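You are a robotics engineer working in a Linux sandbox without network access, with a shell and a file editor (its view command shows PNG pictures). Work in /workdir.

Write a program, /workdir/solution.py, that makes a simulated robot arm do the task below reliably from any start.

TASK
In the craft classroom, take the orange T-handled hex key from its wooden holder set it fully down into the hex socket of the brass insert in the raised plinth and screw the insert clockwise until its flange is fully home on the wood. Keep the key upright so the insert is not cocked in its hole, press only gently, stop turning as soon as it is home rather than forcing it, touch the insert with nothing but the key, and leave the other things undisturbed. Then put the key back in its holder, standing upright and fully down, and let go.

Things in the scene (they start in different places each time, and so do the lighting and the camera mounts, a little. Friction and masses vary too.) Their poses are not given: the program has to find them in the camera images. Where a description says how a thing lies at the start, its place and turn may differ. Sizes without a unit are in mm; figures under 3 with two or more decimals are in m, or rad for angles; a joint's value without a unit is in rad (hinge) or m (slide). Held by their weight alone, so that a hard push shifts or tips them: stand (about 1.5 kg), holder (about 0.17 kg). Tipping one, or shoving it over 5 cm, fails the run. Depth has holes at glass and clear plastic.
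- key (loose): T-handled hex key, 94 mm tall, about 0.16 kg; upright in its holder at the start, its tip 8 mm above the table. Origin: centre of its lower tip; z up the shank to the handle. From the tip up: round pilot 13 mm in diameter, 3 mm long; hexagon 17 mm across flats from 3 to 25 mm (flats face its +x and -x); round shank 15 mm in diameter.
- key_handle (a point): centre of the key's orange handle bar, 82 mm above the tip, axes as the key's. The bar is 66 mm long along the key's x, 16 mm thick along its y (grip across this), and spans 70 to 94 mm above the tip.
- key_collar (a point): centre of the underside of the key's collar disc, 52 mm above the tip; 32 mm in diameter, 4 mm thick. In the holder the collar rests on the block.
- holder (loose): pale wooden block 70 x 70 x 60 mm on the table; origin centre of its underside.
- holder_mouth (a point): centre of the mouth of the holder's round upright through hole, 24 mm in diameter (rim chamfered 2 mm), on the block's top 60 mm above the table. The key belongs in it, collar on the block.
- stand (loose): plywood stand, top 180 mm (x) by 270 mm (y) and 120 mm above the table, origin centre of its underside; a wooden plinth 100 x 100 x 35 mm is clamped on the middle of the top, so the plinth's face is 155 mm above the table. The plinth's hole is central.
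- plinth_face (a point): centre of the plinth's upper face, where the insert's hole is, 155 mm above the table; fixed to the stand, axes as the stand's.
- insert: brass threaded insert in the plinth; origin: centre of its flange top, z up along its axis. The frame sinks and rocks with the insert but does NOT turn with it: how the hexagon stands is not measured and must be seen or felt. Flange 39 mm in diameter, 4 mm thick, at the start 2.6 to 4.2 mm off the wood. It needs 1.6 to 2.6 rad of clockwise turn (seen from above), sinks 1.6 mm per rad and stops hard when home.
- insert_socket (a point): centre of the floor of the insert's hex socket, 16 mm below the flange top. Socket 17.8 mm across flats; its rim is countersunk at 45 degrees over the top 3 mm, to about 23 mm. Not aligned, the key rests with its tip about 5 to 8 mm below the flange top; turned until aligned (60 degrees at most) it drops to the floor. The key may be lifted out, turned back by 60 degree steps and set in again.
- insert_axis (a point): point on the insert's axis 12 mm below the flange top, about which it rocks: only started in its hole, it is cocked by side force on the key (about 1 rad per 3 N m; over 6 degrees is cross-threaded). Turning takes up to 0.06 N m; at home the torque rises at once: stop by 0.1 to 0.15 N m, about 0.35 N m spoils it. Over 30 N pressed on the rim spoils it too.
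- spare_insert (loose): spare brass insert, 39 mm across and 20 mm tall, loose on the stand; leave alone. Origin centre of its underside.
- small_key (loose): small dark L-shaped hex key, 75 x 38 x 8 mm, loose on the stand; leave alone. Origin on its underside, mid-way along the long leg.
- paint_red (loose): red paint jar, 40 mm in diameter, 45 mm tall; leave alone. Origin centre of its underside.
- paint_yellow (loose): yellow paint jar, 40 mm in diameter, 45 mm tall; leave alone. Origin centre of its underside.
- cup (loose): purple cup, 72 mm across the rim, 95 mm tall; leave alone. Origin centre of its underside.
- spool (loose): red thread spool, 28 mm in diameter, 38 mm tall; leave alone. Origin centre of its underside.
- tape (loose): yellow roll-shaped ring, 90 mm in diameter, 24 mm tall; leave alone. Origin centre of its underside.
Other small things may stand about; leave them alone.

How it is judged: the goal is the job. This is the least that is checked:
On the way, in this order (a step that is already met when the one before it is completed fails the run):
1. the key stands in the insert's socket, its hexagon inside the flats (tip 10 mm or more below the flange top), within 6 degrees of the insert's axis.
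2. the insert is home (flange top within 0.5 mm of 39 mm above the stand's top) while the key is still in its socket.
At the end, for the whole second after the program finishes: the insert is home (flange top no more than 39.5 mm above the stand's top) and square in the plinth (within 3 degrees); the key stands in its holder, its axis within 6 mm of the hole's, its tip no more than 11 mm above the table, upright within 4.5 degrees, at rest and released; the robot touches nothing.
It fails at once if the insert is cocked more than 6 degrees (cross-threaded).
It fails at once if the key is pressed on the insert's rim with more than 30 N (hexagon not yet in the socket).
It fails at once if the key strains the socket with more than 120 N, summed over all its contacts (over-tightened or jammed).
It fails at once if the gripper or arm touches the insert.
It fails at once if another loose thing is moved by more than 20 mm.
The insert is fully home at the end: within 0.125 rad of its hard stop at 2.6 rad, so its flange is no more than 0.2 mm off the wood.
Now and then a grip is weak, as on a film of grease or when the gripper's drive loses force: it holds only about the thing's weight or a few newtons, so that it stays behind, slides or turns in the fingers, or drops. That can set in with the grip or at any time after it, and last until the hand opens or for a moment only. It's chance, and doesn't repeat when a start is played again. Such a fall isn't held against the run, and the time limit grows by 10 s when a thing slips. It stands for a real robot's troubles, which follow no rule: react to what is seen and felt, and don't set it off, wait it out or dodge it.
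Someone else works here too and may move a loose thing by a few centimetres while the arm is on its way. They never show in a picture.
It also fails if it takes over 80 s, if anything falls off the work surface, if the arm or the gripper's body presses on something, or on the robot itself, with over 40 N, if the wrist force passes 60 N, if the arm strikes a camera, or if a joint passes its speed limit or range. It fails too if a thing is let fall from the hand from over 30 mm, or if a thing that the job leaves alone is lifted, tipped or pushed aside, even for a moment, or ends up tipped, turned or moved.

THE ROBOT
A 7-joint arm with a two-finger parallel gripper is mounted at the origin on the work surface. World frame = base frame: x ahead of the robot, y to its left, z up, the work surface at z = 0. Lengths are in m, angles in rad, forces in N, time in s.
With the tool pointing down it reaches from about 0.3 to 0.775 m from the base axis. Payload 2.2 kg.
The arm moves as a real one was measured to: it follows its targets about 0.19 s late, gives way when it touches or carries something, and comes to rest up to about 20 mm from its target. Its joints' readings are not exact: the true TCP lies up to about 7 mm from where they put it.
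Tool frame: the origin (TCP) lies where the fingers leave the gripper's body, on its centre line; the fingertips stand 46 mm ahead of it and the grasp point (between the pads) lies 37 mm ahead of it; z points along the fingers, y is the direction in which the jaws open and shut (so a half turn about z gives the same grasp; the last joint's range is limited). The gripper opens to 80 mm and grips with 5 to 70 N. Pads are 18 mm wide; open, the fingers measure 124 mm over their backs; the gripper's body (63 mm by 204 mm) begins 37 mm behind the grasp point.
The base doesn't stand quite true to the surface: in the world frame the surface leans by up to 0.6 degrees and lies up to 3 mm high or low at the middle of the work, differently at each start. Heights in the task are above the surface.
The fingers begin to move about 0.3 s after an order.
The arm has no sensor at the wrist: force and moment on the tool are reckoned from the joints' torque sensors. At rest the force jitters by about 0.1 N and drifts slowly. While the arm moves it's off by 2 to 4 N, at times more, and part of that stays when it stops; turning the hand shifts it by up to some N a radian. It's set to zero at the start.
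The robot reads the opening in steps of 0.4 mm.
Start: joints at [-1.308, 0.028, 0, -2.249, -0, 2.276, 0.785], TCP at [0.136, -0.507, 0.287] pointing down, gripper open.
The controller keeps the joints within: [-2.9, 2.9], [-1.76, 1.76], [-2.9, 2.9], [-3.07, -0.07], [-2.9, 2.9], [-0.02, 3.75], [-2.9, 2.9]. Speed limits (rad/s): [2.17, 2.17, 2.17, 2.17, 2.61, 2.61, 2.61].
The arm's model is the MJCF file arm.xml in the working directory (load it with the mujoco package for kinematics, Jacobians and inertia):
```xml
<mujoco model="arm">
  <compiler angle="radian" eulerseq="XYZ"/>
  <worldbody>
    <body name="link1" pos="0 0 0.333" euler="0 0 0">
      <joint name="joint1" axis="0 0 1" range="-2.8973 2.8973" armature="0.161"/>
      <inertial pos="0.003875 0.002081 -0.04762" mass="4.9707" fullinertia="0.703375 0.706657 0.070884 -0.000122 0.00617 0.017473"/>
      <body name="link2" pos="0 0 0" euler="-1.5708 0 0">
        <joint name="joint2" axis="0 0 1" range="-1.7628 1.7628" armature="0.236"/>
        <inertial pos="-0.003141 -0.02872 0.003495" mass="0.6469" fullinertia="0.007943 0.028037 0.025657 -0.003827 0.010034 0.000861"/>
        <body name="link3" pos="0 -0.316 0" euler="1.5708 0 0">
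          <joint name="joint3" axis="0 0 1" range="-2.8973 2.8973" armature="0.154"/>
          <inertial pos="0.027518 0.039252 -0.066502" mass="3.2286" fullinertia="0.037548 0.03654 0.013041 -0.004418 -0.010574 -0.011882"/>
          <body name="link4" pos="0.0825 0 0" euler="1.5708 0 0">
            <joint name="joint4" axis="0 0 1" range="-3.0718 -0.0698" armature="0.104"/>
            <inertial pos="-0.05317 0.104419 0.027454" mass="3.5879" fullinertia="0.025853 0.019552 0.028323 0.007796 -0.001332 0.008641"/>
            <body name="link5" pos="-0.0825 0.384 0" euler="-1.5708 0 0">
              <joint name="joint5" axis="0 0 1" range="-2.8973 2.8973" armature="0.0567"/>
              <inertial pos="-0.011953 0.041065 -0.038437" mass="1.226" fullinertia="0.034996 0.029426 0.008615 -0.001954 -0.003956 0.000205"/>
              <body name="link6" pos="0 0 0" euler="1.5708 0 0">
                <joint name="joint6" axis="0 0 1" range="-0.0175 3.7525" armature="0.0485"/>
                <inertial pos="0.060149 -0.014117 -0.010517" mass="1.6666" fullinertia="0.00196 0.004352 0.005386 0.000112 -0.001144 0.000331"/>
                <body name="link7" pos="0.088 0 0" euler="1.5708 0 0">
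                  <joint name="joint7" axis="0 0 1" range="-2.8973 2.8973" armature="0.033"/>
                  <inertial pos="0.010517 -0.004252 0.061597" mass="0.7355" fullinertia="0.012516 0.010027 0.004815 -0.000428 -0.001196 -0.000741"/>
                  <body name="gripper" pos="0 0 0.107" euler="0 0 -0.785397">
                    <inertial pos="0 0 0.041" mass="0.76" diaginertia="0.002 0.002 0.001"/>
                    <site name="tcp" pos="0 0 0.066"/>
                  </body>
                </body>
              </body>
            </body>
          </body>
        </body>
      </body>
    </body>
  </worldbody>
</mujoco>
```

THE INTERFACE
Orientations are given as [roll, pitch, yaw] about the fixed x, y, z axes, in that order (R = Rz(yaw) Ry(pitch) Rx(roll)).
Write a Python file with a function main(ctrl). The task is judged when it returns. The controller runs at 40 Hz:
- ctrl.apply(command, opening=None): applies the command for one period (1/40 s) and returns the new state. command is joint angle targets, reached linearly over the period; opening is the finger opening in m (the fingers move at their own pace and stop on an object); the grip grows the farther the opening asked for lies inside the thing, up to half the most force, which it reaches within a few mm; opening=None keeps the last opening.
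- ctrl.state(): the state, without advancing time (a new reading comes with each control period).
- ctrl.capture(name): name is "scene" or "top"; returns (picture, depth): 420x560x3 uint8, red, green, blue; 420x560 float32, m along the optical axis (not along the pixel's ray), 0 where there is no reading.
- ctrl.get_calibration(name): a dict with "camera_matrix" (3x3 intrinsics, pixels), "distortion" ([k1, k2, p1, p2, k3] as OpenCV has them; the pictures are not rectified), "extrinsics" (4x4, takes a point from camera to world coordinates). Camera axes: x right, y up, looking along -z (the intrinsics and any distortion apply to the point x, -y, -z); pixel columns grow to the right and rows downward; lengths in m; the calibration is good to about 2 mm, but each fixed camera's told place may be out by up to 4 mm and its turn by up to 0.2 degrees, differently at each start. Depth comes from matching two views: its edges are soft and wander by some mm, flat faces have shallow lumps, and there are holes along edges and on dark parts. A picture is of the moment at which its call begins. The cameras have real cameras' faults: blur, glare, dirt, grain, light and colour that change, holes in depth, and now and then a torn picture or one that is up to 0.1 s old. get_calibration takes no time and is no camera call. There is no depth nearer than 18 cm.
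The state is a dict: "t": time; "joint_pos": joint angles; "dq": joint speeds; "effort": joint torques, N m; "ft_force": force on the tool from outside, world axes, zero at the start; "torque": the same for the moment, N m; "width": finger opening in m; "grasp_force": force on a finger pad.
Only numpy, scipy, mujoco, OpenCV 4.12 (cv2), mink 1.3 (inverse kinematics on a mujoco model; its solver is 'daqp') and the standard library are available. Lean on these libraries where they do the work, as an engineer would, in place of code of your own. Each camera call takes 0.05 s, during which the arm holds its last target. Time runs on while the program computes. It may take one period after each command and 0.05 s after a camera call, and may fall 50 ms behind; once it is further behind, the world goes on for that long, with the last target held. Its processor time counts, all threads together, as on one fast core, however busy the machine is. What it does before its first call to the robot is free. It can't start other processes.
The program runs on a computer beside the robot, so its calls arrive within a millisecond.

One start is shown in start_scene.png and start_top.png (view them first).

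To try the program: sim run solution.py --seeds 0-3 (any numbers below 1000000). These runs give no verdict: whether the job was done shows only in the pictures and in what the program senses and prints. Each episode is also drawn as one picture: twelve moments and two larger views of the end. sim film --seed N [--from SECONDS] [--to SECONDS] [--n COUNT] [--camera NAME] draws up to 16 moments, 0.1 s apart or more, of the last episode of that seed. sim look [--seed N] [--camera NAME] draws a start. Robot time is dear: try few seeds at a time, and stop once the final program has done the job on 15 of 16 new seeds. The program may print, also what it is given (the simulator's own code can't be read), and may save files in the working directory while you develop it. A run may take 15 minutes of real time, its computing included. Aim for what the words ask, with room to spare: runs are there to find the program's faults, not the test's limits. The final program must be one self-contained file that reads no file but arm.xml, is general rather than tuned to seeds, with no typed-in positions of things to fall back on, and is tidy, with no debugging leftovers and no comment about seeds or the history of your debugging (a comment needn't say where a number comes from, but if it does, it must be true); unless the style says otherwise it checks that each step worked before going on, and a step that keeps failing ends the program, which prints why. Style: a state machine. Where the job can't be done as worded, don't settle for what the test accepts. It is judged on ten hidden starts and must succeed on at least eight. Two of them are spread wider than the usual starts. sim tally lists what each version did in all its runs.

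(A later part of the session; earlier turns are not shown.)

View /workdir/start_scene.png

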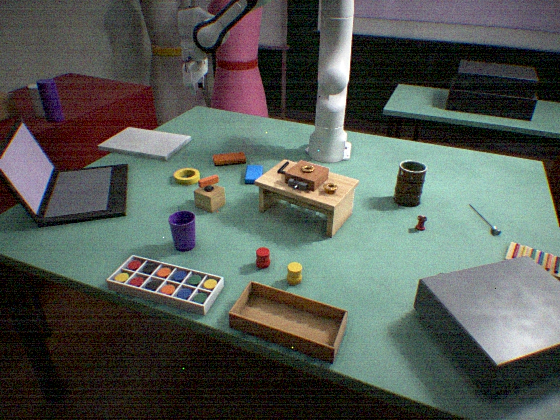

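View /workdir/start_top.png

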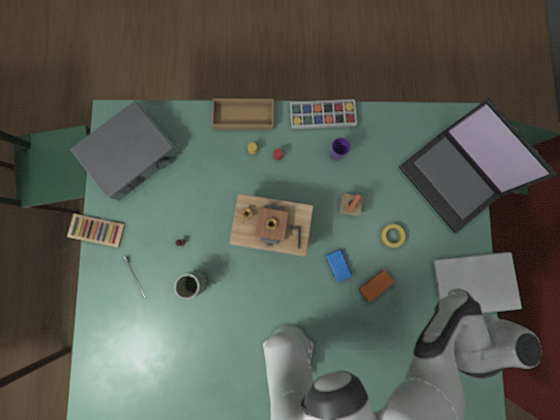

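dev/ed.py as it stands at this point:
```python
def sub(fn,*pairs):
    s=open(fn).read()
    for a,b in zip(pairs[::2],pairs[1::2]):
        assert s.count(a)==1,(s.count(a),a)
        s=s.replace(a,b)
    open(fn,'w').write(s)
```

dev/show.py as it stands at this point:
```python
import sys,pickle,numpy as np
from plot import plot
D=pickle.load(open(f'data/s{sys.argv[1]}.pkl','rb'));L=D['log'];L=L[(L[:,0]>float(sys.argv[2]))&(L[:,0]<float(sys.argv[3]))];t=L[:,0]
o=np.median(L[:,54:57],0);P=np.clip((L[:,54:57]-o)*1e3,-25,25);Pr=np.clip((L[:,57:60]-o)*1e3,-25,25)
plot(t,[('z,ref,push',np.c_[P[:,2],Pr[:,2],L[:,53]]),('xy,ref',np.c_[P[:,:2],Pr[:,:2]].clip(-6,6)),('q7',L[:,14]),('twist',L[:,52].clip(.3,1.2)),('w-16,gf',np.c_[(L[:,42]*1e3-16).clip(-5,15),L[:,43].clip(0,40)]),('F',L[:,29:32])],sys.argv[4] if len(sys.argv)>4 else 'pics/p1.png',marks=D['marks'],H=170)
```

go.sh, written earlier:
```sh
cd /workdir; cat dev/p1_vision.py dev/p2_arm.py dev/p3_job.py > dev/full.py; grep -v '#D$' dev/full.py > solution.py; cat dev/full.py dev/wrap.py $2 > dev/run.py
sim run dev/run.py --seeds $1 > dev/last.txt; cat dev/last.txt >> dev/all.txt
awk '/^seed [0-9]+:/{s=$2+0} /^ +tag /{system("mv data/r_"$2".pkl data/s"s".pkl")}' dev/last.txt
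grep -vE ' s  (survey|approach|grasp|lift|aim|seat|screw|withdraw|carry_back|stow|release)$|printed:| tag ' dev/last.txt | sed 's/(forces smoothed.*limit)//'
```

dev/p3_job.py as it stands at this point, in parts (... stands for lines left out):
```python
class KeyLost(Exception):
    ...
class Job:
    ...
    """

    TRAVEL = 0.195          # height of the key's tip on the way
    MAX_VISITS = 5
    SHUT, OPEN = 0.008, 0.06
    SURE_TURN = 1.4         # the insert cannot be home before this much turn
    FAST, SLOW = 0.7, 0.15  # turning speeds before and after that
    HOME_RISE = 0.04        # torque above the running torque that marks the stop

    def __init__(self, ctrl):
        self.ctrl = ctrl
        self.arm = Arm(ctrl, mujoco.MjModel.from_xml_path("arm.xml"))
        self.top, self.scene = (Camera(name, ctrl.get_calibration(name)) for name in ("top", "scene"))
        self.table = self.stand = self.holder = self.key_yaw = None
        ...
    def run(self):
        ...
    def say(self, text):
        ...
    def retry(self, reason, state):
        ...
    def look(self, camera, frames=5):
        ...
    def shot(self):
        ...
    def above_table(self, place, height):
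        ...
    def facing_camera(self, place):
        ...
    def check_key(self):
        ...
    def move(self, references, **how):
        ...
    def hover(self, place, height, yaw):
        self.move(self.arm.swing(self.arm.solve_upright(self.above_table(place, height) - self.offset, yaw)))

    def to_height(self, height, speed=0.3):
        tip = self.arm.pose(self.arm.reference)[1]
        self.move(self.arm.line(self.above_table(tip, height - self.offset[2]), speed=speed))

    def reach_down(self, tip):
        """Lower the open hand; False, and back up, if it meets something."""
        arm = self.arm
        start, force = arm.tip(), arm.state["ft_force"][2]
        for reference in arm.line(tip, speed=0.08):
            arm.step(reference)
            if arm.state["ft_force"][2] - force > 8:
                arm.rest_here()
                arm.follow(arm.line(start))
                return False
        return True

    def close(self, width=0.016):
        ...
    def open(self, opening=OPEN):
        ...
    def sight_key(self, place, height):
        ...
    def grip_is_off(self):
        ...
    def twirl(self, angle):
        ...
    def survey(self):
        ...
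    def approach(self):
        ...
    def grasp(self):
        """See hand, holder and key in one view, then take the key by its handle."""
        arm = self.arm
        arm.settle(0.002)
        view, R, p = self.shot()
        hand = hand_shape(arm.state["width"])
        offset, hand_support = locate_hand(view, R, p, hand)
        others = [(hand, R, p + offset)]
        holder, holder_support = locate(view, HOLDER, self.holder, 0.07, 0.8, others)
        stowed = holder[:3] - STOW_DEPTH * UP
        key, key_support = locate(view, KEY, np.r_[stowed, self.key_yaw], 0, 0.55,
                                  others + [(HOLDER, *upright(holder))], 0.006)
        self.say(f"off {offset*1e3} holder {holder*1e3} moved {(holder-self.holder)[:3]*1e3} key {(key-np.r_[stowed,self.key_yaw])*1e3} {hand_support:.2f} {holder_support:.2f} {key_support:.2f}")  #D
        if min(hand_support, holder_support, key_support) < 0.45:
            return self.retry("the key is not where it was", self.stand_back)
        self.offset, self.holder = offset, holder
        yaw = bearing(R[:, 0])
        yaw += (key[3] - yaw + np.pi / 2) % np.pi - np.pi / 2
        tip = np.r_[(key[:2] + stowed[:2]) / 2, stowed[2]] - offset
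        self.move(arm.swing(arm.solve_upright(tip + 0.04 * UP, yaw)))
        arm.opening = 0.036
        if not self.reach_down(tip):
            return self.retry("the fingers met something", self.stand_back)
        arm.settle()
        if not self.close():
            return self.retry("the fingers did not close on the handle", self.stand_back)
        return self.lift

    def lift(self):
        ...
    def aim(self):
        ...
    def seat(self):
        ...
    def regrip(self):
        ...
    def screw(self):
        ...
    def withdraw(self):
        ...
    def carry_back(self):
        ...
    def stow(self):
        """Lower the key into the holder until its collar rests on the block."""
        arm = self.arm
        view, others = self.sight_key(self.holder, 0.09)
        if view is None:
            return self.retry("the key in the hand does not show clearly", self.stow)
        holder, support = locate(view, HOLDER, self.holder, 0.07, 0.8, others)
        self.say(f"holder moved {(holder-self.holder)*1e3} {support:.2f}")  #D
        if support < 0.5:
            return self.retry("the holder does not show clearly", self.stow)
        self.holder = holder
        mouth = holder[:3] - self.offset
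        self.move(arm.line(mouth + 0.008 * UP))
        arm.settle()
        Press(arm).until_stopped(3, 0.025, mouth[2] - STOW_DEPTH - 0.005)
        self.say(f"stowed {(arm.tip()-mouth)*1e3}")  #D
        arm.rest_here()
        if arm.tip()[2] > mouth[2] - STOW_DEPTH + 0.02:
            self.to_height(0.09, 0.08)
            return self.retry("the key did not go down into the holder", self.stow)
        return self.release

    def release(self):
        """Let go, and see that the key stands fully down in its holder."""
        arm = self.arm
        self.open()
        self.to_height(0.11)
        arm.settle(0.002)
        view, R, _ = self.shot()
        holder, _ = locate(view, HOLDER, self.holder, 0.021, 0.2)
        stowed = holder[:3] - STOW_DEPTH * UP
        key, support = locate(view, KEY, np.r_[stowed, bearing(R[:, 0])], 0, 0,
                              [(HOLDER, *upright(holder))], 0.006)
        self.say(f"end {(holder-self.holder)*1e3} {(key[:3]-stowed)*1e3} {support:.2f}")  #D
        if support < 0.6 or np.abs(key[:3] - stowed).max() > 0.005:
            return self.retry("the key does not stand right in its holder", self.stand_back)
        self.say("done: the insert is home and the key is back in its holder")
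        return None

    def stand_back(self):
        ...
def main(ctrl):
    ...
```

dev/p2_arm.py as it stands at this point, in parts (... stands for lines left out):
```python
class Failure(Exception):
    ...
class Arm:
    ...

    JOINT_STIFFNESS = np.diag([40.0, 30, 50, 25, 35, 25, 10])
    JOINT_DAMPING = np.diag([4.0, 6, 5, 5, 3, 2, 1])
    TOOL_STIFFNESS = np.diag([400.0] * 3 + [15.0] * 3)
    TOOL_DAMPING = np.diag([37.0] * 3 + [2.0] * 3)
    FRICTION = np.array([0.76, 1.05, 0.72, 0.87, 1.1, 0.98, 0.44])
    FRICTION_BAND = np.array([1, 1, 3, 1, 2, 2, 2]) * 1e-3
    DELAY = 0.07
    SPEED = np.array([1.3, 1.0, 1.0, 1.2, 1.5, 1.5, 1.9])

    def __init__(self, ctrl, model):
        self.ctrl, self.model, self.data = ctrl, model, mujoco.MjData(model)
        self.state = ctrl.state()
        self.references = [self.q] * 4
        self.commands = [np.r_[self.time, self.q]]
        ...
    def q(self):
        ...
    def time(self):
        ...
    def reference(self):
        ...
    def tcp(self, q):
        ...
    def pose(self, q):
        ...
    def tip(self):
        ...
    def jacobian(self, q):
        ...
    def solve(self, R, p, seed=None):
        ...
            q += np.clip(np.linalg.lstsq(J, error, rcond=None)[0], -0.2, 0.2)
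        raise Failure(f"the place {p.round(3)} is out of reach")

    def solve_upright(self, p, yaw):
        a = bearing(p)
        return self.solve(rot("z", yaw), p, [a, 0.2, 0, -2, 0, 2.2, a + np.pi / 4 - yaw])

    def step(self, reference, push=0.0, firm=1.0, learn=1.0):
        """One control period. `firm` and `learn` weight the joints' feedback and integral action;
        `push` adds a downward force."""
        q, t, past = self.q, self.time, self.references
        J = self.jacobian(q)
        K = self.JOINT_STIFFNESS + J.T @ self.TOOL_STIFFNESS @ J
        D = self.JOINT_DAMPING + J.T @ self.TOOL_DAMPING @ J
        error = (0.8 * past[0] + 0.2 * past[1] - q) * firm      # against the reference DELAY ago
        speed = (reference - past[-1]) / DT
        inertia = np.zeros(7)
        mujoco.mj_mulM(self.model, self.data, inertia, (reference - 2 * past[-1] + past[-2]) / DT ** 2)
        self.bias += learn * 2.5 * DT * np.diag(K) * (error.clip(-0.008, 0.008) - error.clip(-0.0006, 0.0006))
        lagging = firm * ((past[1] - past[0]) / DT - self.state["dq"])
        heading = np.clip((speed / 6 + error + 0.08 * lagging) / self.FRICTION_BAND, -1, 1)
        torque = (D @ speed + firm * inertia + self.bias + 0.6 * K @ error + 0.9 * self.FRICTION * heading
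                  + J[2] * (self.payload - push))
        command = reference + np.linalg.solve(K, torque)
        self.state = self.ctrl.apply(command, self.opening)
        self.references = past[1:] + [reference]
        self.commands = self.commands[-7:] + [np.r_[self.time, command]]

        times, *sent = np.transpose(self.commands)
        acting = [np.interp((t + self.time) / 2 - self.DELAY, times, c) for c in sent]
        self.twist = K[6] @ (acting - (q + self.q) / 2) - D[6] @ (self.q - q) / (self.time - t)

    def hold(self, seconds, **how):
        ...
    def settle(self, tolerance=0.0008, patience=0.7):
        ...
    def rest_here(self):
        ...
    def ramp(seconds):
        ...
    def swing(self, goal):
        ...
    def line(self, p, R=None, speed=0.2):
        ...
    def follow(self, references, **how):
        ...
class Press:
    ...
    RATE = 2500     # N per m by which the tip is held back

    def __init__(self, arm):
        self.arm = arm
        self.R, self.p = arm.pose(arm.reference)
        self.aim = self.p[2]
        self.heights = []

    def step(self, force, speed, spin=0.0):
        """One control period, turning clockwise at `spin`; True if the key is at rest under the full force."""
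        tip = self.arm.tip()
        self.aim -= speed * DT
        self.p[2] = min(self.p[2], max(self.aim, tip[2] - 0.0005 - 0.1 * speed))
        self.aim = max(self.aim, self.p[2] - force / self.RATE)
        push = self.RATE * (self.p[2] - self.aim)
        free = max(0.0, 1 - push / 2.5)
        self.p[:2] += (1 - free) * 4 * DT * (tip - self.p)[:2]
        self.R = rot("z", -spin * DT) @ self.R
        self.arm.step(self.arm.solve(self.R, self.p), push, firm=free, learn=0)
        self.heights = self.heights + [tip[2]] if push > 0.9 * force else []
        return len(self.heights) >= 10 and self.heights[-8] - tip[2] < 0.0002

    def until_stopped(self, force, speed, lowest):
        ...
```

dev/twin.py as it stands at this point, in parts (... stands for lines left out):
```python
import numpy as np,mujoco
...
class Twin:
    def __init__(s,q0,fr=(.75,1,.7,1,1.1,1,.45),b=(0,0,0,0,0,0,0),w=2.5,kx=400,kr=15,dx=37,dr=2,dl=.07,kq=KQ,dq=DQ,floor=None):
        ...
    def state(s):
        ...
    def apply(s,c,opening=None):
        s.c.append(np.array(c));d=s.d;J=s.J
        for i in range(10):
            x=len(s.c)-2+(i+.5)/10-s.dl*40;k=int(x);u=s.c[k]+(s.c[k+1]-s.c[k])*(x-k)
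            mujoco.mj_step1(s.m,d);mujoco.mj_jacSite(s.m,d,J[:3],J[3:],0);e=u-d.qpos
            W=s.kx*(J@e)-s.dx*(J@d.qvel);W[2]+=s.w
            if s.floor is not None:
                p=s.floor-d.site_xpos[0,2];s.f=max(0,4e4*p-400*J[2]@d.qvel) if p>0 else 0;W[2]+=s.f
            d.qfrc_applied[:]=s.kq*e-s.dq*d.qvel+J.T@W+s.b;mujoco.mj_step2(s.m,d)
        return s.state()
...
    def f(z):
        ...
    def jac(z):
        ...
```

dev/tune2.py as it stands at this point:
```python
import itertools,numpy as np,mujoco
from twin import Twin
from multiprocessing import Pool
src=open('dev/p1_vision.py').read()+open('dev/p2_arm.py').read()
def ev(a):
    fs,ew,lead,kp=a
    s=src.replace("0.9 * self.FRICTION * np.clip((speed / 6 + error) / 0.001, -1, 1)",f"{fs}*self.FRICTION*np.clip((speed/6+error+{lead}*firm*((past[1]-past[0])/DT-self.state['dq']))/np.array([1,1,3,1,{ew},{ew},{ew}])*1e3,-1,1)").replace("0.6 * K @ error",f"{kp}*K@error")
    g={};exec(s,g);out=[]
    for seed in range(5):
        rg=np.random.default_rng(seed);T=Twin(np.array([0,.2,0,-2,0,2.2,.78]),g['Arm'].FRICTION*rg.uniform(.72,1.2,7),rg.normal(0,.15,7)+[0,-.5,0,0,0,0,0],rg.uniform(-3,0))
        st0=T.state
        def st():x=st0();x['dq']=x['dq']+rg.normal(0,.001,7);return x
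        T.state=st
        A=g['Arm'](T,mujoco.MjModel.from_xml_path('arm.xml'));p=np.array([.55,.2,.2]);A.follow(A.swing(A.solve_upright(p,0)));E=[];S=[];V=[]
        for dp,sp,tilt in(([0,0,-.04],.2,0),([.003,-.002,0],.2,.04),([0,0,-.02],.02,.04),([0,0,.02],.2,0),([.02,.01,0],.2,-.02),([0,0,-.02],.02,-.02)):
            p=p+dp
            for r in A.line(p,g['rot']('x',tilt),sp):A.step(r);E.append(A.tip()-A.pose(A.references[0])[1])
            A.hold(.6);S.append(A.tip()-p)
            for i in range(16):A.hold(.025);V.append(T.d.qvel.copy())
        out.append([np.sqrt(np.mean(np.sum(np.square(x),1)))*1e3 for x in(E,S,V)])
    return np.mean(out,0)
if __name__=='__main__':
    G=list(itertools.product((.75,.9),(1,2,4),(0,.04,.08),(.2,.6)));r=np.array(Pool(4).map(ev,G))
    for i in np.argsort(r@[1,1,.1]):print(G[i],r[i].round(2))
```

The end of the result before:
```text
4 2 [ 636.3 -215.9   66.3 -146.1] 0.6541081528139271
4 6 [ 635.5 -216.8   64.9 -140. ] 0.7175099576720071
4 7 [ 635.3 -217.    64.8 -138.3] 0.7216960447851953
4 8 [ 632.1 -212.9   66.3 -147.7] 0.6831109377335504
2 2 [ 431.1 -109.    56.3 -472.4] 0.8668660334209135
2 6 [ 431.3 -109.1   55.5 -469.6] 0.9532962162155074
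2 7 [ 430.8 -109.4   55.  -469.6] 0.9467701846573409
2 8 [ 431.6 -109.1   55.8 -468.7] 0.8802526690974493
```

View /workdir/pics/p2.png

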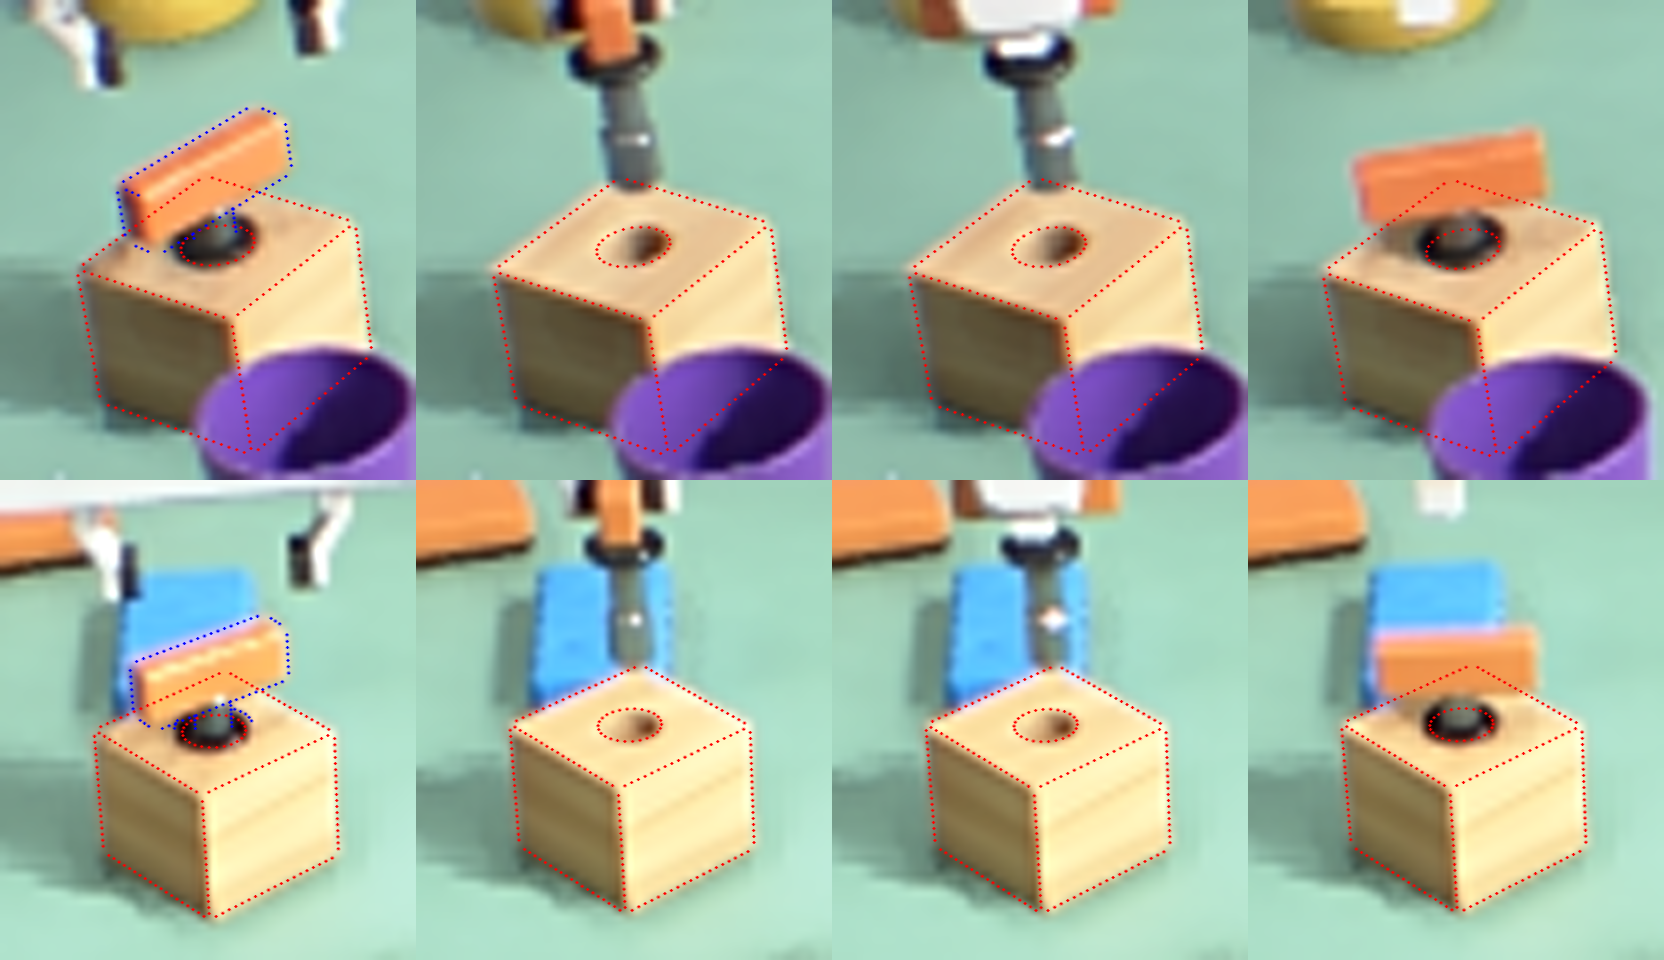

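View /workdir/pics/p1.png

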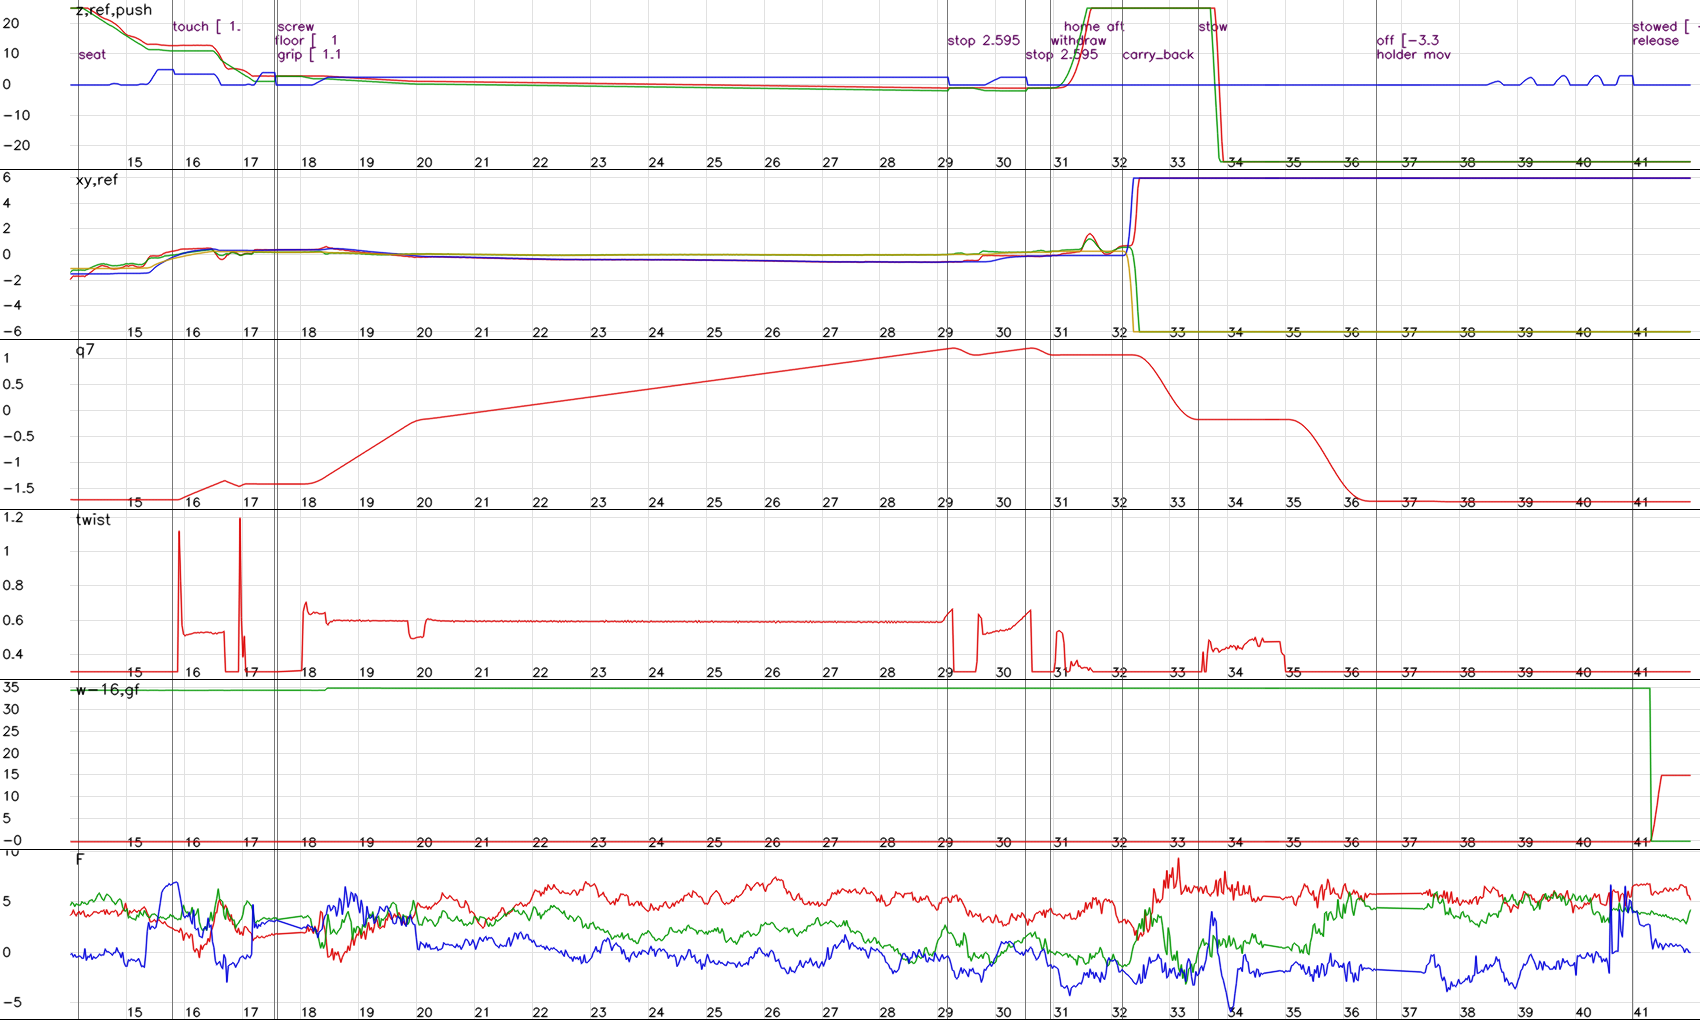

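```bash
cd /workdir/dev; python - <<'E'
from ed import sub
sub('p3_job.py','''    def reach_down(self, tip):
        """Lower the open hand; False, and back up, if it meets something."""
''','''    def reach_down(self, tip, speed=0.08):
        """Lower the hand; False, and back up, if it meets something."""
''','arm.line(tip, speed=0.08):','arm.line(tip, speed=speed):','- force > 8:','- force > 6:',
'''        Press(arm).until_stopped(3, 0.025, mouth[2] - STOW_DEPTH - 0.005)
''','''        if self.reach_down(mouth - (STOW_DEPTH - 0.006) * UP, 0.05):
            Press(arm).until_stopped(3, 0.012, mouth[2] - STOW_DEPTH - 0.005)
''','tip = np.r_[(key[:2] + stowed[:2]) / 2, stowed[2]] - offset','tip = stowed - offset',
'stowed).max() > 0.005','stowed).max() > 0.008','HOME_RISE = 0.04','HOME_RISE = 0.03')
sub('p2_arm.py','tip[2] - 0.0005 - 0.1 * speed','tip[2] - 0.001 - 0.1 * speed')
E
bash go.sh 8-19 > /tmp/o.txt; cat > brief.sh <<'E'
grep -E '^seed.*: |peaks|s    |done|Stopped|Error|stand_back|regrip|floor|stowed|moved' /workdir/dev/last.txt | grep -v drawn | sed -E 's/\(forces smoothed.*limit\)//; s/off .* holder .* moved/holder0/; s/stand \[.*\] moved/stand/; s/ +/ /g'
E
bash brief.sh
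```

```text
seed 8: ran (41.84 s, 1.59 s of it while the program computed)
 peaks : {'wrist_N': 5.82, 'joint_speed': 0.72}
 3.0 s holder0 [ 5.8 0.9 -0.3] key [ -1.5 -1. -2.8 152. ] 0.74 0.87 0.83
 11.9 s stand [3.4 1.5 0.8 4.8] 0.90
 18.0 s floor [ 0.8 0.3 -17.6] 0.48
 27.6 s home after 1.89 rad
 33.2 s holder moved [-0.1 -0.6 -0.5 4.5] 0.93
 38.3 s stowed [ -0. -0.4 -52.1]
 40.2 s done: the insert is home and the key is back in its holder
seed 9: ran (59.74 s, 2.27 s of it while the program computed)
 peaks : {'wrist_N': 8.37, 'joint_speed': 0.73}
 3.8 s holder0 [-9.2 0.6 1.8] key [ -5.2 -2.4 -5. -30.4] 0.73 0.80 0.92
 12.1 s stand [ -7.7 -1.3 0.9 -19. ] 0.89
 19.3 s floor [-2.8 -0.5 -7.1] 1.19
 19.3 s the key did not go down into the socket
 23.6 s stand [ 0.4 0.3 0.3 -0.5] 0.92
 30.3 s floor [ -2. -1.1 -17.7] 0.72
 46.5 s home after 2.08 rad
 51.7 s holder moved [ 0.3 -0.4 -2.1 1. ] 0.89
 56.2 s stowed [ 0. -0. -51.7]
 58.1 s done: the insert is home and the key is back in its holder
seed 10: ran (42.44 s, 1.54 s of it while the program computed)
 peaks : {'wrist_N': 5.26, 'joint_speed': 0.72}
 3.0 s holder0 [ 2.3 3.8 -0.8] key [ -3. -3.7 -2.5 -38.7] 0.74 0.84 0.98
 11.1 s stand [ 3.5 7.2 0.6 -26.5] 0.92
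 16.3 s floor [ -0.4 -0.4 -16.1] 0.17
 28.6 s home after 2.54 rad
 34.4 s holder moved [-0.2 -0.5 -0.3 1.2] 0.94
 38.9 s stowed [ 0.3 -0.1 -50.2]
 40.8 s done: the insert is home and the key is back in its holder
seed 11: ran (42.53 s, 1.58 s of it while the program computed)
 peaks : {'wrist_N': 4.62, 'joint_speed': 0.72}
 3.4 s holder0 [-0.4 -4. -0. ] key [-1.2 -0.4 -3.1 14.7] 0.72 0.69 0.95
 10.9 s stand [ 1. -2.7 1.2 17. ] 0.90
 16.1 s floor [ -0.4 -0.1 -15.8] 0.19
 28.3 s home after 2.52 rad
 33.9 s holder moved [-0.7 -0.6 -0.8 1.5] 0.78
 38.9 s stowed [ 0.6 -0.6 -50.2]
 40.9 s done: the insert is home and the key is back in its holder
seed 12: ran (46.79 s, 1.57 s of it while the program computed)
 peaks : {'wrist_N': 6.01, 'joint_speed': 0.73}
 4.2 s holder0 [1.2 3.7 0.7] key [ -6. 0. -3.3 -100.5] 0.74 0.84 0.95
 13.1 s stand [-0.4 -3.3 0.2 -5.9] 0.87
 18.7 s floor [ -1.5 0. -17.3] 0.45
 33.3 s home after 2.68 rad
 38.9 s holder moved [-0.7 -0.1 -1.2 6.1] 0.93
 43.2 s stowed [ 0.4 -0.2 -50.2]
 45.1 s done: the insert is home and the key is back in its holder
seed 13: ran (39.1 s, 1.55 s of it while the program computed)
 peaks : {'wrist_N': 5.12, 'joint_speed': 0.72}
 4.1 s holder0 [-5.1 0.6 0.1] key [-2.8 0.1 -1.8 6.7] 0.74 0.85 0.83
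 12.7 s stand [ -4.5 -1. 0.1 -12.8] 0.88
 17.8 s floor [ -1.4 -0.2 -16.9] -0.09
 25.5 s home after 2.01 rad
 31.0 s holder moved [-1. -0.1 -0.7 2.9] 0.93
 35.5 s stowed [ 0.5 0. -52.2]
 37.4 s done: the insert is home and the key is back in its holder
seed 14: ran (36.13 s, 1.53 s of it while the program computed)
 peaks : {'wrist_N': 6.23, 'joint_speed': 0.72}
 3.8 s holder0 [-2.3 -3. -1.9] key [ -1.5 0.5 0.8 -15. ] 0.73 0.81 0.93
 11.2 s stand [ 2.7 -3.3 -0.1 -15. ] 0.90
 16.4 s floor [ -1.7 -1.8 -14.7] -0.09
 22.6 s home after 1.79 rad
 28.1 s holder moved [-0.3 0.1 -0.1 -6.2] 0.91
 32.5 s stowed [ 1.2 0.3 -49.5]
 34.5 s done: the insert is home and the key is back in its holder
seed 15: ran (35.16 s, 1.46 s of it while the program computed)
 peaks : {'wrist_N': 7.17, 'joint_speed': 0.72}
 3.2 s holder0 [-2.2 -1.1 0.5] key [ -3. -2.1 -2.9 -46.6] 0.72 0.84 0.97
 10.5 s stand [ 3.1 -1.1 0.1 -25.5] 0.92
 15.8 s floor [ -0.6 -0.7 -17.2] -0.09
 21.7 s home after 1.73 rad
 27.2 s holder moved [ 0.4 -0.1 -1.4 3.6] 0.94
 31.6 s stowed [ 0.3 -0.3 -50.9]
 33.5 s done: the insert is home and the key is back in its holder
seed 16: ran (38.2 s, 1.55 s of it while the program computed)
 peaks : {'wrist_N': 5.29, 'joint_speed': 0.72}
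 4.3 s holder0 [6.8 6.9 0.5] key [-4.6 1. -3.8 70.7] 0.75 0.85 0.84
 12.4 s stand [ 3.6 7.7 -0.7 -21.7] 0.91
 16.9 s floor [ 0.7 -0.6 -16.6] -0.09
 24.3 s home after 1.97 rad
 30.0 s holder moved [-0.5 0.1 -0.9 1.1] 0.95
 34.6 s stowed [ 0.1 0.1 -51.8]
 36.5 s done: the insert is home and the key is back in its holder
seed 17: ran (48.56 s, 1.58 s of it while the program computed)
 peaks : {'wrist_N': 5.71, 'joint_speed': 0.72}
 2.8 s holder0 [ 7.1 -7.4 0.6] key [ -1.5 -1.3 0.2 -46.3] 0.72 0.87 0.77
 11.5 s stand [ 7.2 -5.4 1. -36.2] 0.91
 18.1 s floor [ -1.5 -1.5 -16.1] 0.64
 33.8 s home after 2.67 rad
 39.9 s holder moved [-1. -0.5 -1. -1.3] 0.94
 44.9 s stowed [ 0.7 -1.1 -50.7]
 46.9 s done: the insert is home and the key is back in its holder
seed 18: ran (61.93 s, 2.15 s of it while the program computed)
 peaks : {'wrist_N': 5.58, 'joint_speed': 0.72}
 3.7 s holder0 [2.5 4.7 1.1] key [-5.4 -0.9 -3. 3.5] 0.72 0.83 0.84
 11.9 s stand [ 0.1 -0.7 -0.1 -35.4] 0.87
 18.5 s floor [-3.5 -0.4 -6.7] 1.20
 18.5 s the key did not go down into the socket
 22.6 s stand [-0.1 -0.1 -0.2 -1.3] 0.89
 27.6 s floor [ -1.6 -0.6 -15.4] 0.36
 47.9 s home after 2.71 rad
 53.8 s holder moved [-1. -0.2 -1.3 -1.8] 0.94
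 58.3 s stowed [ 0.5 0.3 -50.9]
 60.3 s done: the insert is home and the key is back in its holder
seed 19: ran (38.13 s, 1.5 s of it while the program computed)
 peaks : {'wrist_N': 5.85, 'joint_speed': 0.72}
 3.8 s holder0 [-3.3 -2.1 0.2] key [ -7. -3.4 -5.4 103.7] 0.73 0.78 0.95
 11.8 s stand [ -5.6 -4.5 1.5 -16.2] 0.90
 16.7 s floor [ -1.1 -1.8 -17.8] -0.09
 25.1 s home after 2.12 rad
 30.2 s holder moved [-0.8 -0.5 -0.5 2.5] 0.93
 34.6 s stowed [ 0.2 0.1 -51. ]
 36.5 s done: the insert is home and the key is back in its holder
```

```bash
cd /workdir; for s in 9 18; do grep -A24 "^seed $s:" dev/last.txt | grep -E 'off|touch|floor|grip'; done; python dev/show.py 9 13 20 pics/p1.png; python dev/show.py 18 12.5 19 pics/p2.png
cat > dev/scan.py <<'E'
import pickle,sys,numpy as np
for s in range(int(sys.argv[1]),int(sys.argv[2])+1):
    L=pickle.load(open(f'data/s{s}.pkl','rb'))['log'];k=(L[:,44]<.01)&(np.roll(L[:,44],30)<.01)
    lo=k&(L[:,43]<30);print(s,L[k,43].min().round(1),(L[k,42].min()*1e3).round(1),(L[k,42].max()*1e3).round(1),L[lo,0][[0,-1]] if lo.any() else '',end=' | ')
E
python dev/scan.py 0 19; grep touch dev/all.txt | awk '{$1=$2=$3="";printf "%s",$0}'
```

View /workdir/pics/p1.png

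View /workdir/pics/p2.png

```text
      3.8 s  off [-11.4   4.5  -4. ] holder [580.9 109.9  56.8  27.5] moved [-9.2  0.6  1.8] key [ -5.2  -2.4  -5.  -30.4] 0.73 0.80 0.92
     12.1 s  off [-8.9  5.2 -5.5] grip [-1.3  1.1  0. ] 0.77 0.64
     16.0 s  touch [-1.9 -0.1 -7.7]
     19.3 s  floor [-2.8 -0.5 -7.1] 1.19
     19.3 s  grip [-0.2  0.4  0. ]
     23.6 s  off [-9.   5.2 -5.6] grip [-1.4  0.8  0. ] 0.78 0.65
     27.6 s  touch [-1.1 -0.7 -7.6]
     30.3 s  floor [ -2.   -1.1 -17.7] 0.72
     30.3 s  grip [ 0.7 -0.1  0. ]
      3.7 s  off [-7.7  5.5 -6.2] holder [ 420.2   86.5   56.2 -395.1] moved [2.5 4.7 1.1] key [-5.4 -0.9 -3.   3.5] 0.72 0.83 0.84
     11.9 s  off [-5.8  7.  -7.6] grip [-1.7  1.6  0. ] 0.77 0.64
     15.2 s  touch [-2.7 -0.1 -7.4]
     18.5 s  floor [-3.5 -0.4 -6.7] 1.20
     18.5 s  grip [-2.7  0.5 55.9]
     22.6 s  off [-5.5  7.2 -7.4] grip [-2.4 -0.1  0. ] 0.78 0.63
     25.7 s  touch [-1.4 -0.2 -5.2]
     27.6 s  floor [ -1.6  -0.6 -15.4] 0.36
     27.6 s  grip [-1.  -1.1  0. ]
0 34.8 15.9 15.9  | 1 34.4 15.9 15.9  | 2 33.6 15.9 16.2  | 3 33.7 15.9 16.2  | 4 34.4 15.9 15.9  | 5 34.8 15.9 15.9  | 6 34.9 15.9 15.9  | 7 34.9 15.9 15.9  | 8 34.9 15.9 15.9  | 9 35.0 15.9 15.9  | 10 34.9 15.9 15.9  | 11 35.0 15.9 15.9  | 12 22.2 15.9 15.9 [11.65   16.2917] | 13 35.0 15.9 15.9  | 14 34.9 15.9 15.9  | 15 34.9 15.9 15.9  | 16 34.3 15.9 15.9  | 17 34.7 15.9 15.9  | 18 18.0 15.9 15.9 [12.9833 14.8583] | 19 35.0 15.9 15.9  |    [-0.3 0.1 -6.7]   [-0.1 0.2 -5.7]   [ 0.3 -0.1 -8. ]   [-0.8 0.2 -7.5]   [ 1.8 1.1 -5. ]   [-0.1 0.1 -4.8]   [ 0.9 0.2 -15.4]   [-0.4 -1.3 -7.5]   [ 0.8 0. -7.5]   [-1.9 -0.1 -7.7]   [-1.1 -0.7 -7.6]   [-0.3 -0.4 -6. ]   [-0.7 -0.3 -5.9]   [-1.3 0.1 -7.1]   [ -1.3 -0.2 -17. ]   [ -1.6 -1.7 -14.7]   [ -0.6 -0.7 -17.1]   [ 0.7 -0.5 -16.6]   [-1.3 -0.7 -5.8]   [-2.7 -0.1 -7.4]   [-1.4 -0.2 -5.2]   [ -1.1 -1.8 -17.8]
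```

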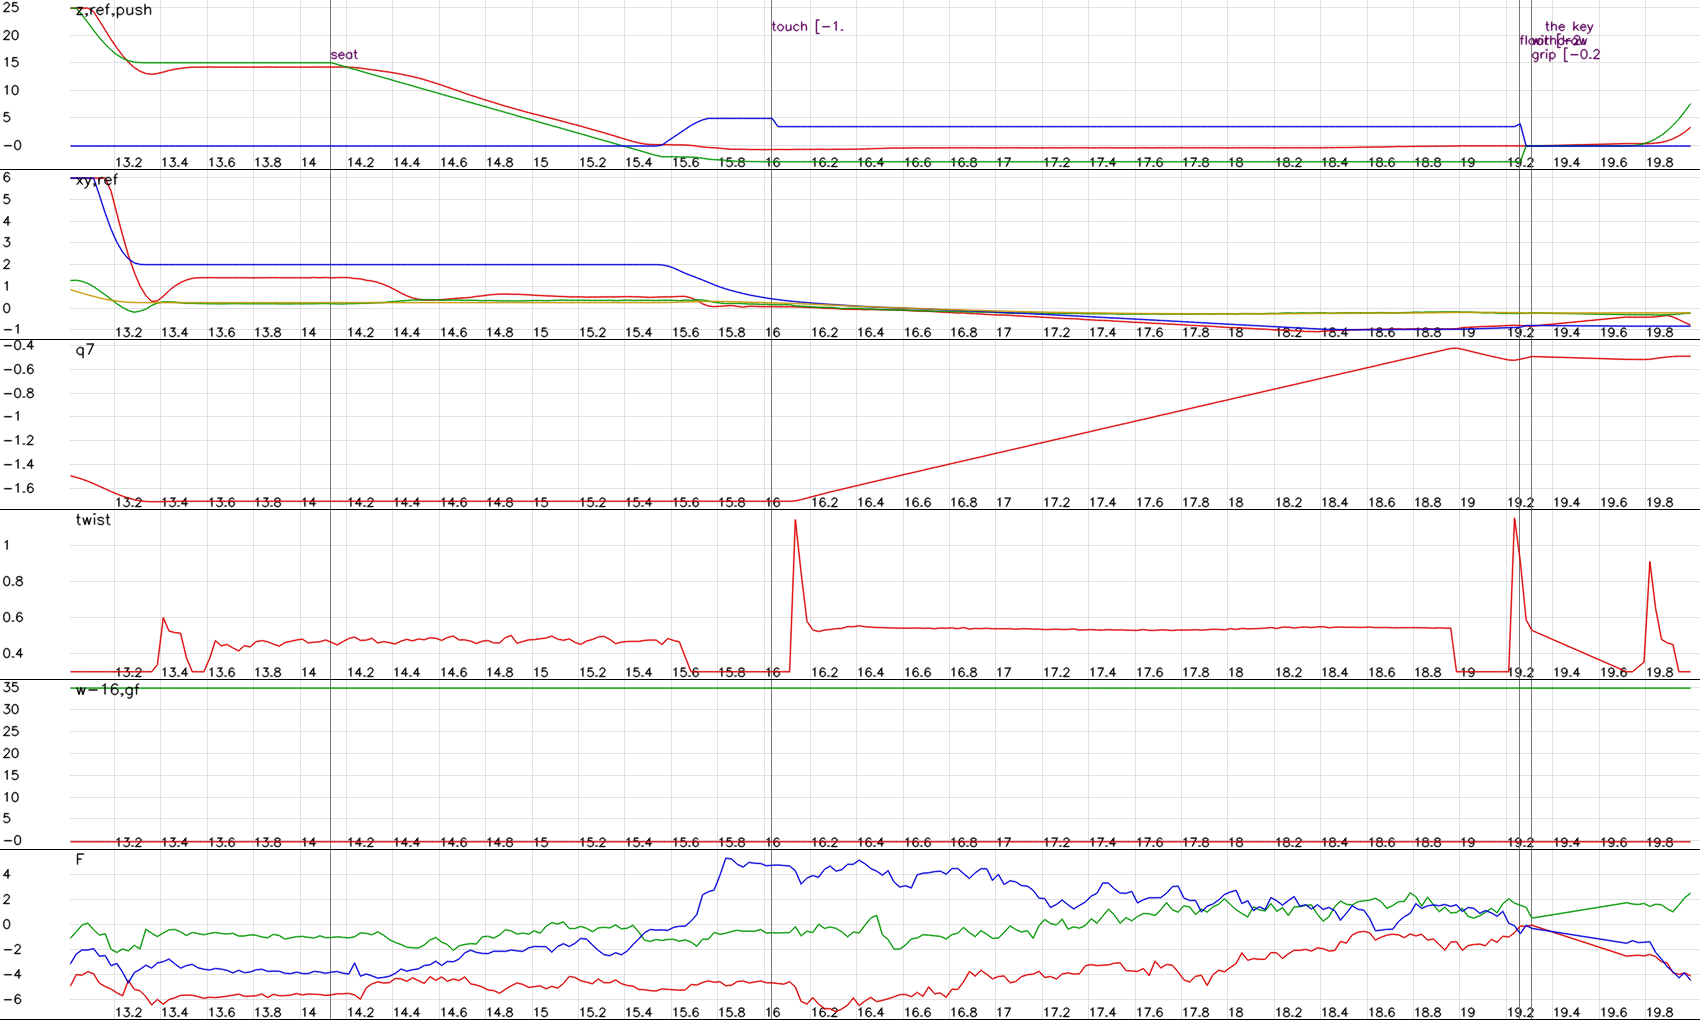

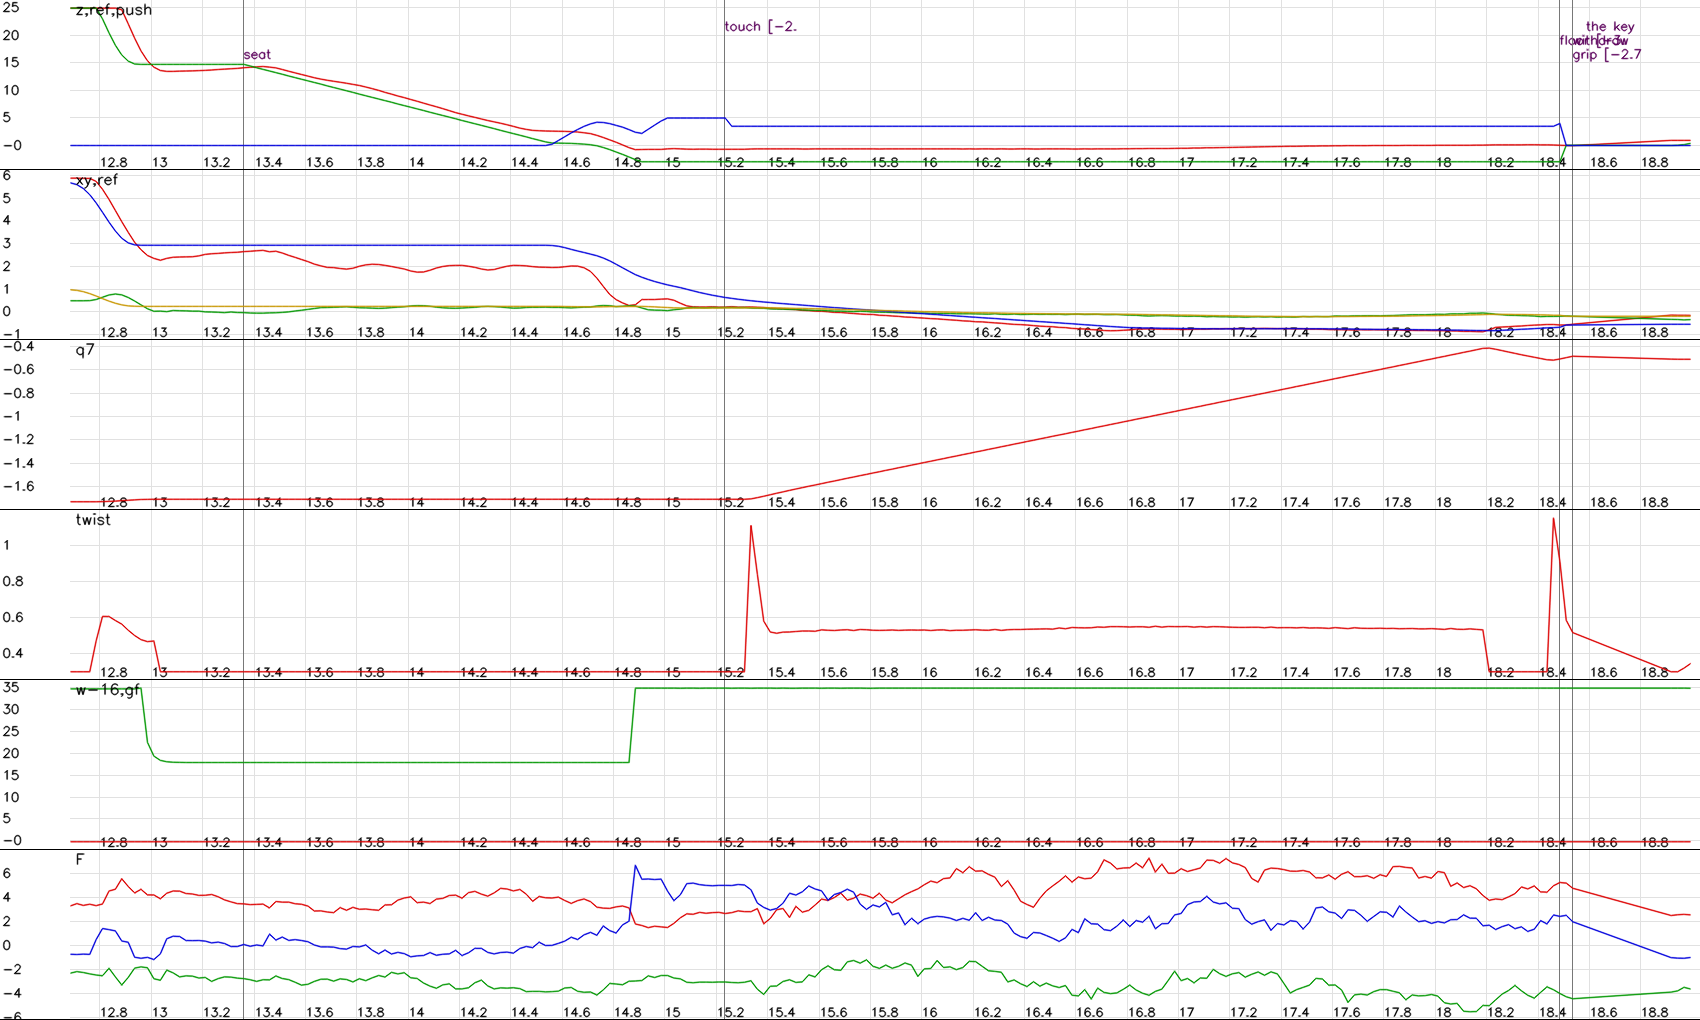

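```bash
cd /workdir; python - <<'E'
import sys;sys.path.insert(0,'dev')
from ed import sub
sub('dev/twin.py','''            if s.floor is not None:
''','''            if getattr(s,'cone',None) is not None:
                r=d.site_xmat[0].reshape(3,3)@s.tipl;x=d.site_xpos[0]+r-s.cone;tw=J@d.qvel;v=tw[:3]+np.cross(tw[3:],r)
                rho=np.hypot(np.hypot(*x[:2]),1e-4);n=np.r_[-x[:2]/rho,1];n/=np.linalg.norm(n);p=(rho-x[2])*n[2];s.rho=rho;s.f=0
                if p>0:
                    N=max(0,2e4*p-100*n@v);vt=v-n*(n@v);F=N*(n-.3*vt/np.sqrt(vt@vt+(.01*tw[5])**2+4e-6));W+=np.r_[F,np.cross(r,F)];s.f=F[2]
            if s.floor is not None:
''')
sub('dev/p2_arm.py',', learn=1.0):',', learn=1.0, shake=0.0):','`push` adds a downward force.','`push` adds a downward force; `shake` adds a dither torque, as a share of each joint\'s friction.',
'''        command = reference + np''','''        torque += shake * self.FRICTION * self.DITHER * np.sin(2 * np.pi * self.DITHER_HZ * t)
        command = reference + np''','''    DELAY = 0.07
''','''    DITHER = np.array([1, 1, 0, 1, 0, 0, 0])
    DITHER_HZ = np.array([5, 5, 0, 5, 0, 5, 0])
    DELAY = 0.07
''','spin=0.0):','spin=0.0, shake=0.0):','firm=free, learn=0)','firm=free, learn=free, shake=(1 - free) * shake)')
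E
cat > dev/tune3.py <<'E'
import itertools,numpy as np,mujoco
from twin import Twin
from multiprocessing import Pool
g={};exec(open('dev/p1_vision.py').read()+open('dev/p2_arm.py').read(),g)
def ev(a):
    sh,mask,hz,F=a;out=[];g['Arm'].DITHER=np.array(mask);g['Arm'].DITHER_HZ=np.array(hz)
    for seed in range(8):
        rg=np.random.default_rng(seed);T=Twin(np.array([0,.2,0,-2,0,2.2,.78]),g['Arm'].FRICTION*rg.uniform(.85,1.15,7),rg.normal(0,.15,7)+[0,-.5,0,0,0,0,0],rg.uniform(-3,0))
        A=g['Arm'](T,mujoco.MjModel.from_xml_path('arm.xml'));p=np.array([rg.uniform(.42,.68),0,.17]);A.follow(A.swing(A.solve_upright(p,rg.uniform(-1,1))));A.settle()
        T.tipl=np.array([rg.normal()*.001,0,.116]);T.cone=p+np.r_[rg.normal(0,.0015,2),-.013];P=g['Press'](A);P.until_stopped(5,.012,0);r=[];f=[]
        for i in range(100):P.step(F,.012,.45,sh);r.append(T.rho*1e3);f.append(T.f)
        out.append([np.mean(r[15:]),np.mean(np.array(r[15:])<.3),np.mean(f),max(f),np.hypot(*A.pose(A.q)[0][:2,2])*1e3])
    return np.r_[np.mean(out,0),np.max(out,0)[0]]
if __name__=='__main__':
    G=[(0,(0,)*7,5,3.5),(0,(0,)*7,5,6)]+list(itertools.product((.8,1.2),((1,1,0,1,0,0,0),(1,1,0,-1,0,0,0),(1,1,0,1,0,1,0),(1,1,0,1,1,1,0)),(5,(5,4,0,6,7,7,0)),(3.5,)))
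    for a,r in zip(G,Pool(4).map(ev,G)):print(a,r.round(2))
E
OMP_NUM_THREADS=1 python dev/tune3.py
```

```text
(0, (0, 0, 0, 0, 0, 0, 0), 5, 3.5) [0.16 0.92 6.35 8.49 1.87 0.36]
(0, (0, 0, 0, 0, 0, 0, 0), 5, 6) [0.12 1.   7.88 9.61 1.91 0.14]
(0.8, (1, 1, 0, 1, 0, 0, 0), 5, 3.5) [0.11 1.   5.41 8.12 1.84 0.12]
(0.8, (1, 1, 0, 1, 0, 0, 0), (5, 4, 0, 6, 7, 7, 0), 3.5) [0.11 1.   5.56 8.21 1.91 0.12]
(0.8, (1, 1, 0, -1, 0, 0, 0), 5, 3.5) [0.12 1.   5.92 8.35 1.91 0.14]
(0.8, (1, 1, 0, -1, 0, 0, 0), (5, 4, 0, 6, 7, 7, 0), 3.5) [0.11 1.   5.63 8.21 1.91 0.12]
(0.8, (1, 1, 0, 1, 0, 1, 0), 5, 3.5) [0.11 1.   5.43 8.13 1.68 0.11]
(0.8, (1, 1, 0, 1, 0, 1, 0), (5, 4, 0, 6, 7, 7, 0), 3.5) [0.11 1.   5.62 8.21 1.83 0.11]
(0.8, (1, 1, 0, 1, 1, 1, 0), 5, 3.5) [0.11 1.   5.46 8.17 1.77 0.11]
(0.8, (1, 1, 0, 1, 1, 1, 0), (5, 4, 0, 6, 7, 7, 0), 3.5) [0.11 1.   5.56 8.25 1.97 0.11]
(1.2, (1, 1, 0, 1, 0, 0, 0), 5, 3.5) [0.1  1.   5.3  8.07 1.8  0.1 ]
(1.2, (1, 1, 0, 1, 0, 0, 0), (5, 4, 0, 6, 7, 7, 0), 3.5) [0.1  1.   5.34 8.22 1.71 0.11]
(1.2, (1, 1, 0, -1, 0, 0, 0), 5, 3.5) [0.11 1.   5.66 8.25 1.92 0.12]
(1.2, (1, 1, 0, -1, 0, 0, 0), (5, 4, 0, 6, 7, 7, 0), 3.5) [0.1  1.   5.36 8.18 1.87 0.11]
(1.2, (1, 1, 0, 1, 0, 1, 0), 5, 3.5) [0.1  1.   5.42 8.37 1.55 0.11]
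(1.2, (1, 1, 0, 1, 0, 1, 0), (5, 4, 0, 6, 7, 7, 0), 3.5) [0.1  1.   5.55 8.56 1.69 0.11]
(1.2, (1, 1, 0, 1, 1, 1, 0), 5, 3.5) [0.1  1.   5.42 8.46 2.27 0.11]
(1.2, (1, 1, 0, 1, 1, 1, 0), (5, 4, 0, 6, 7, 7, 0), 3.5) [0.1  1.   5.54 8.46 2.41 0.1 ]
```

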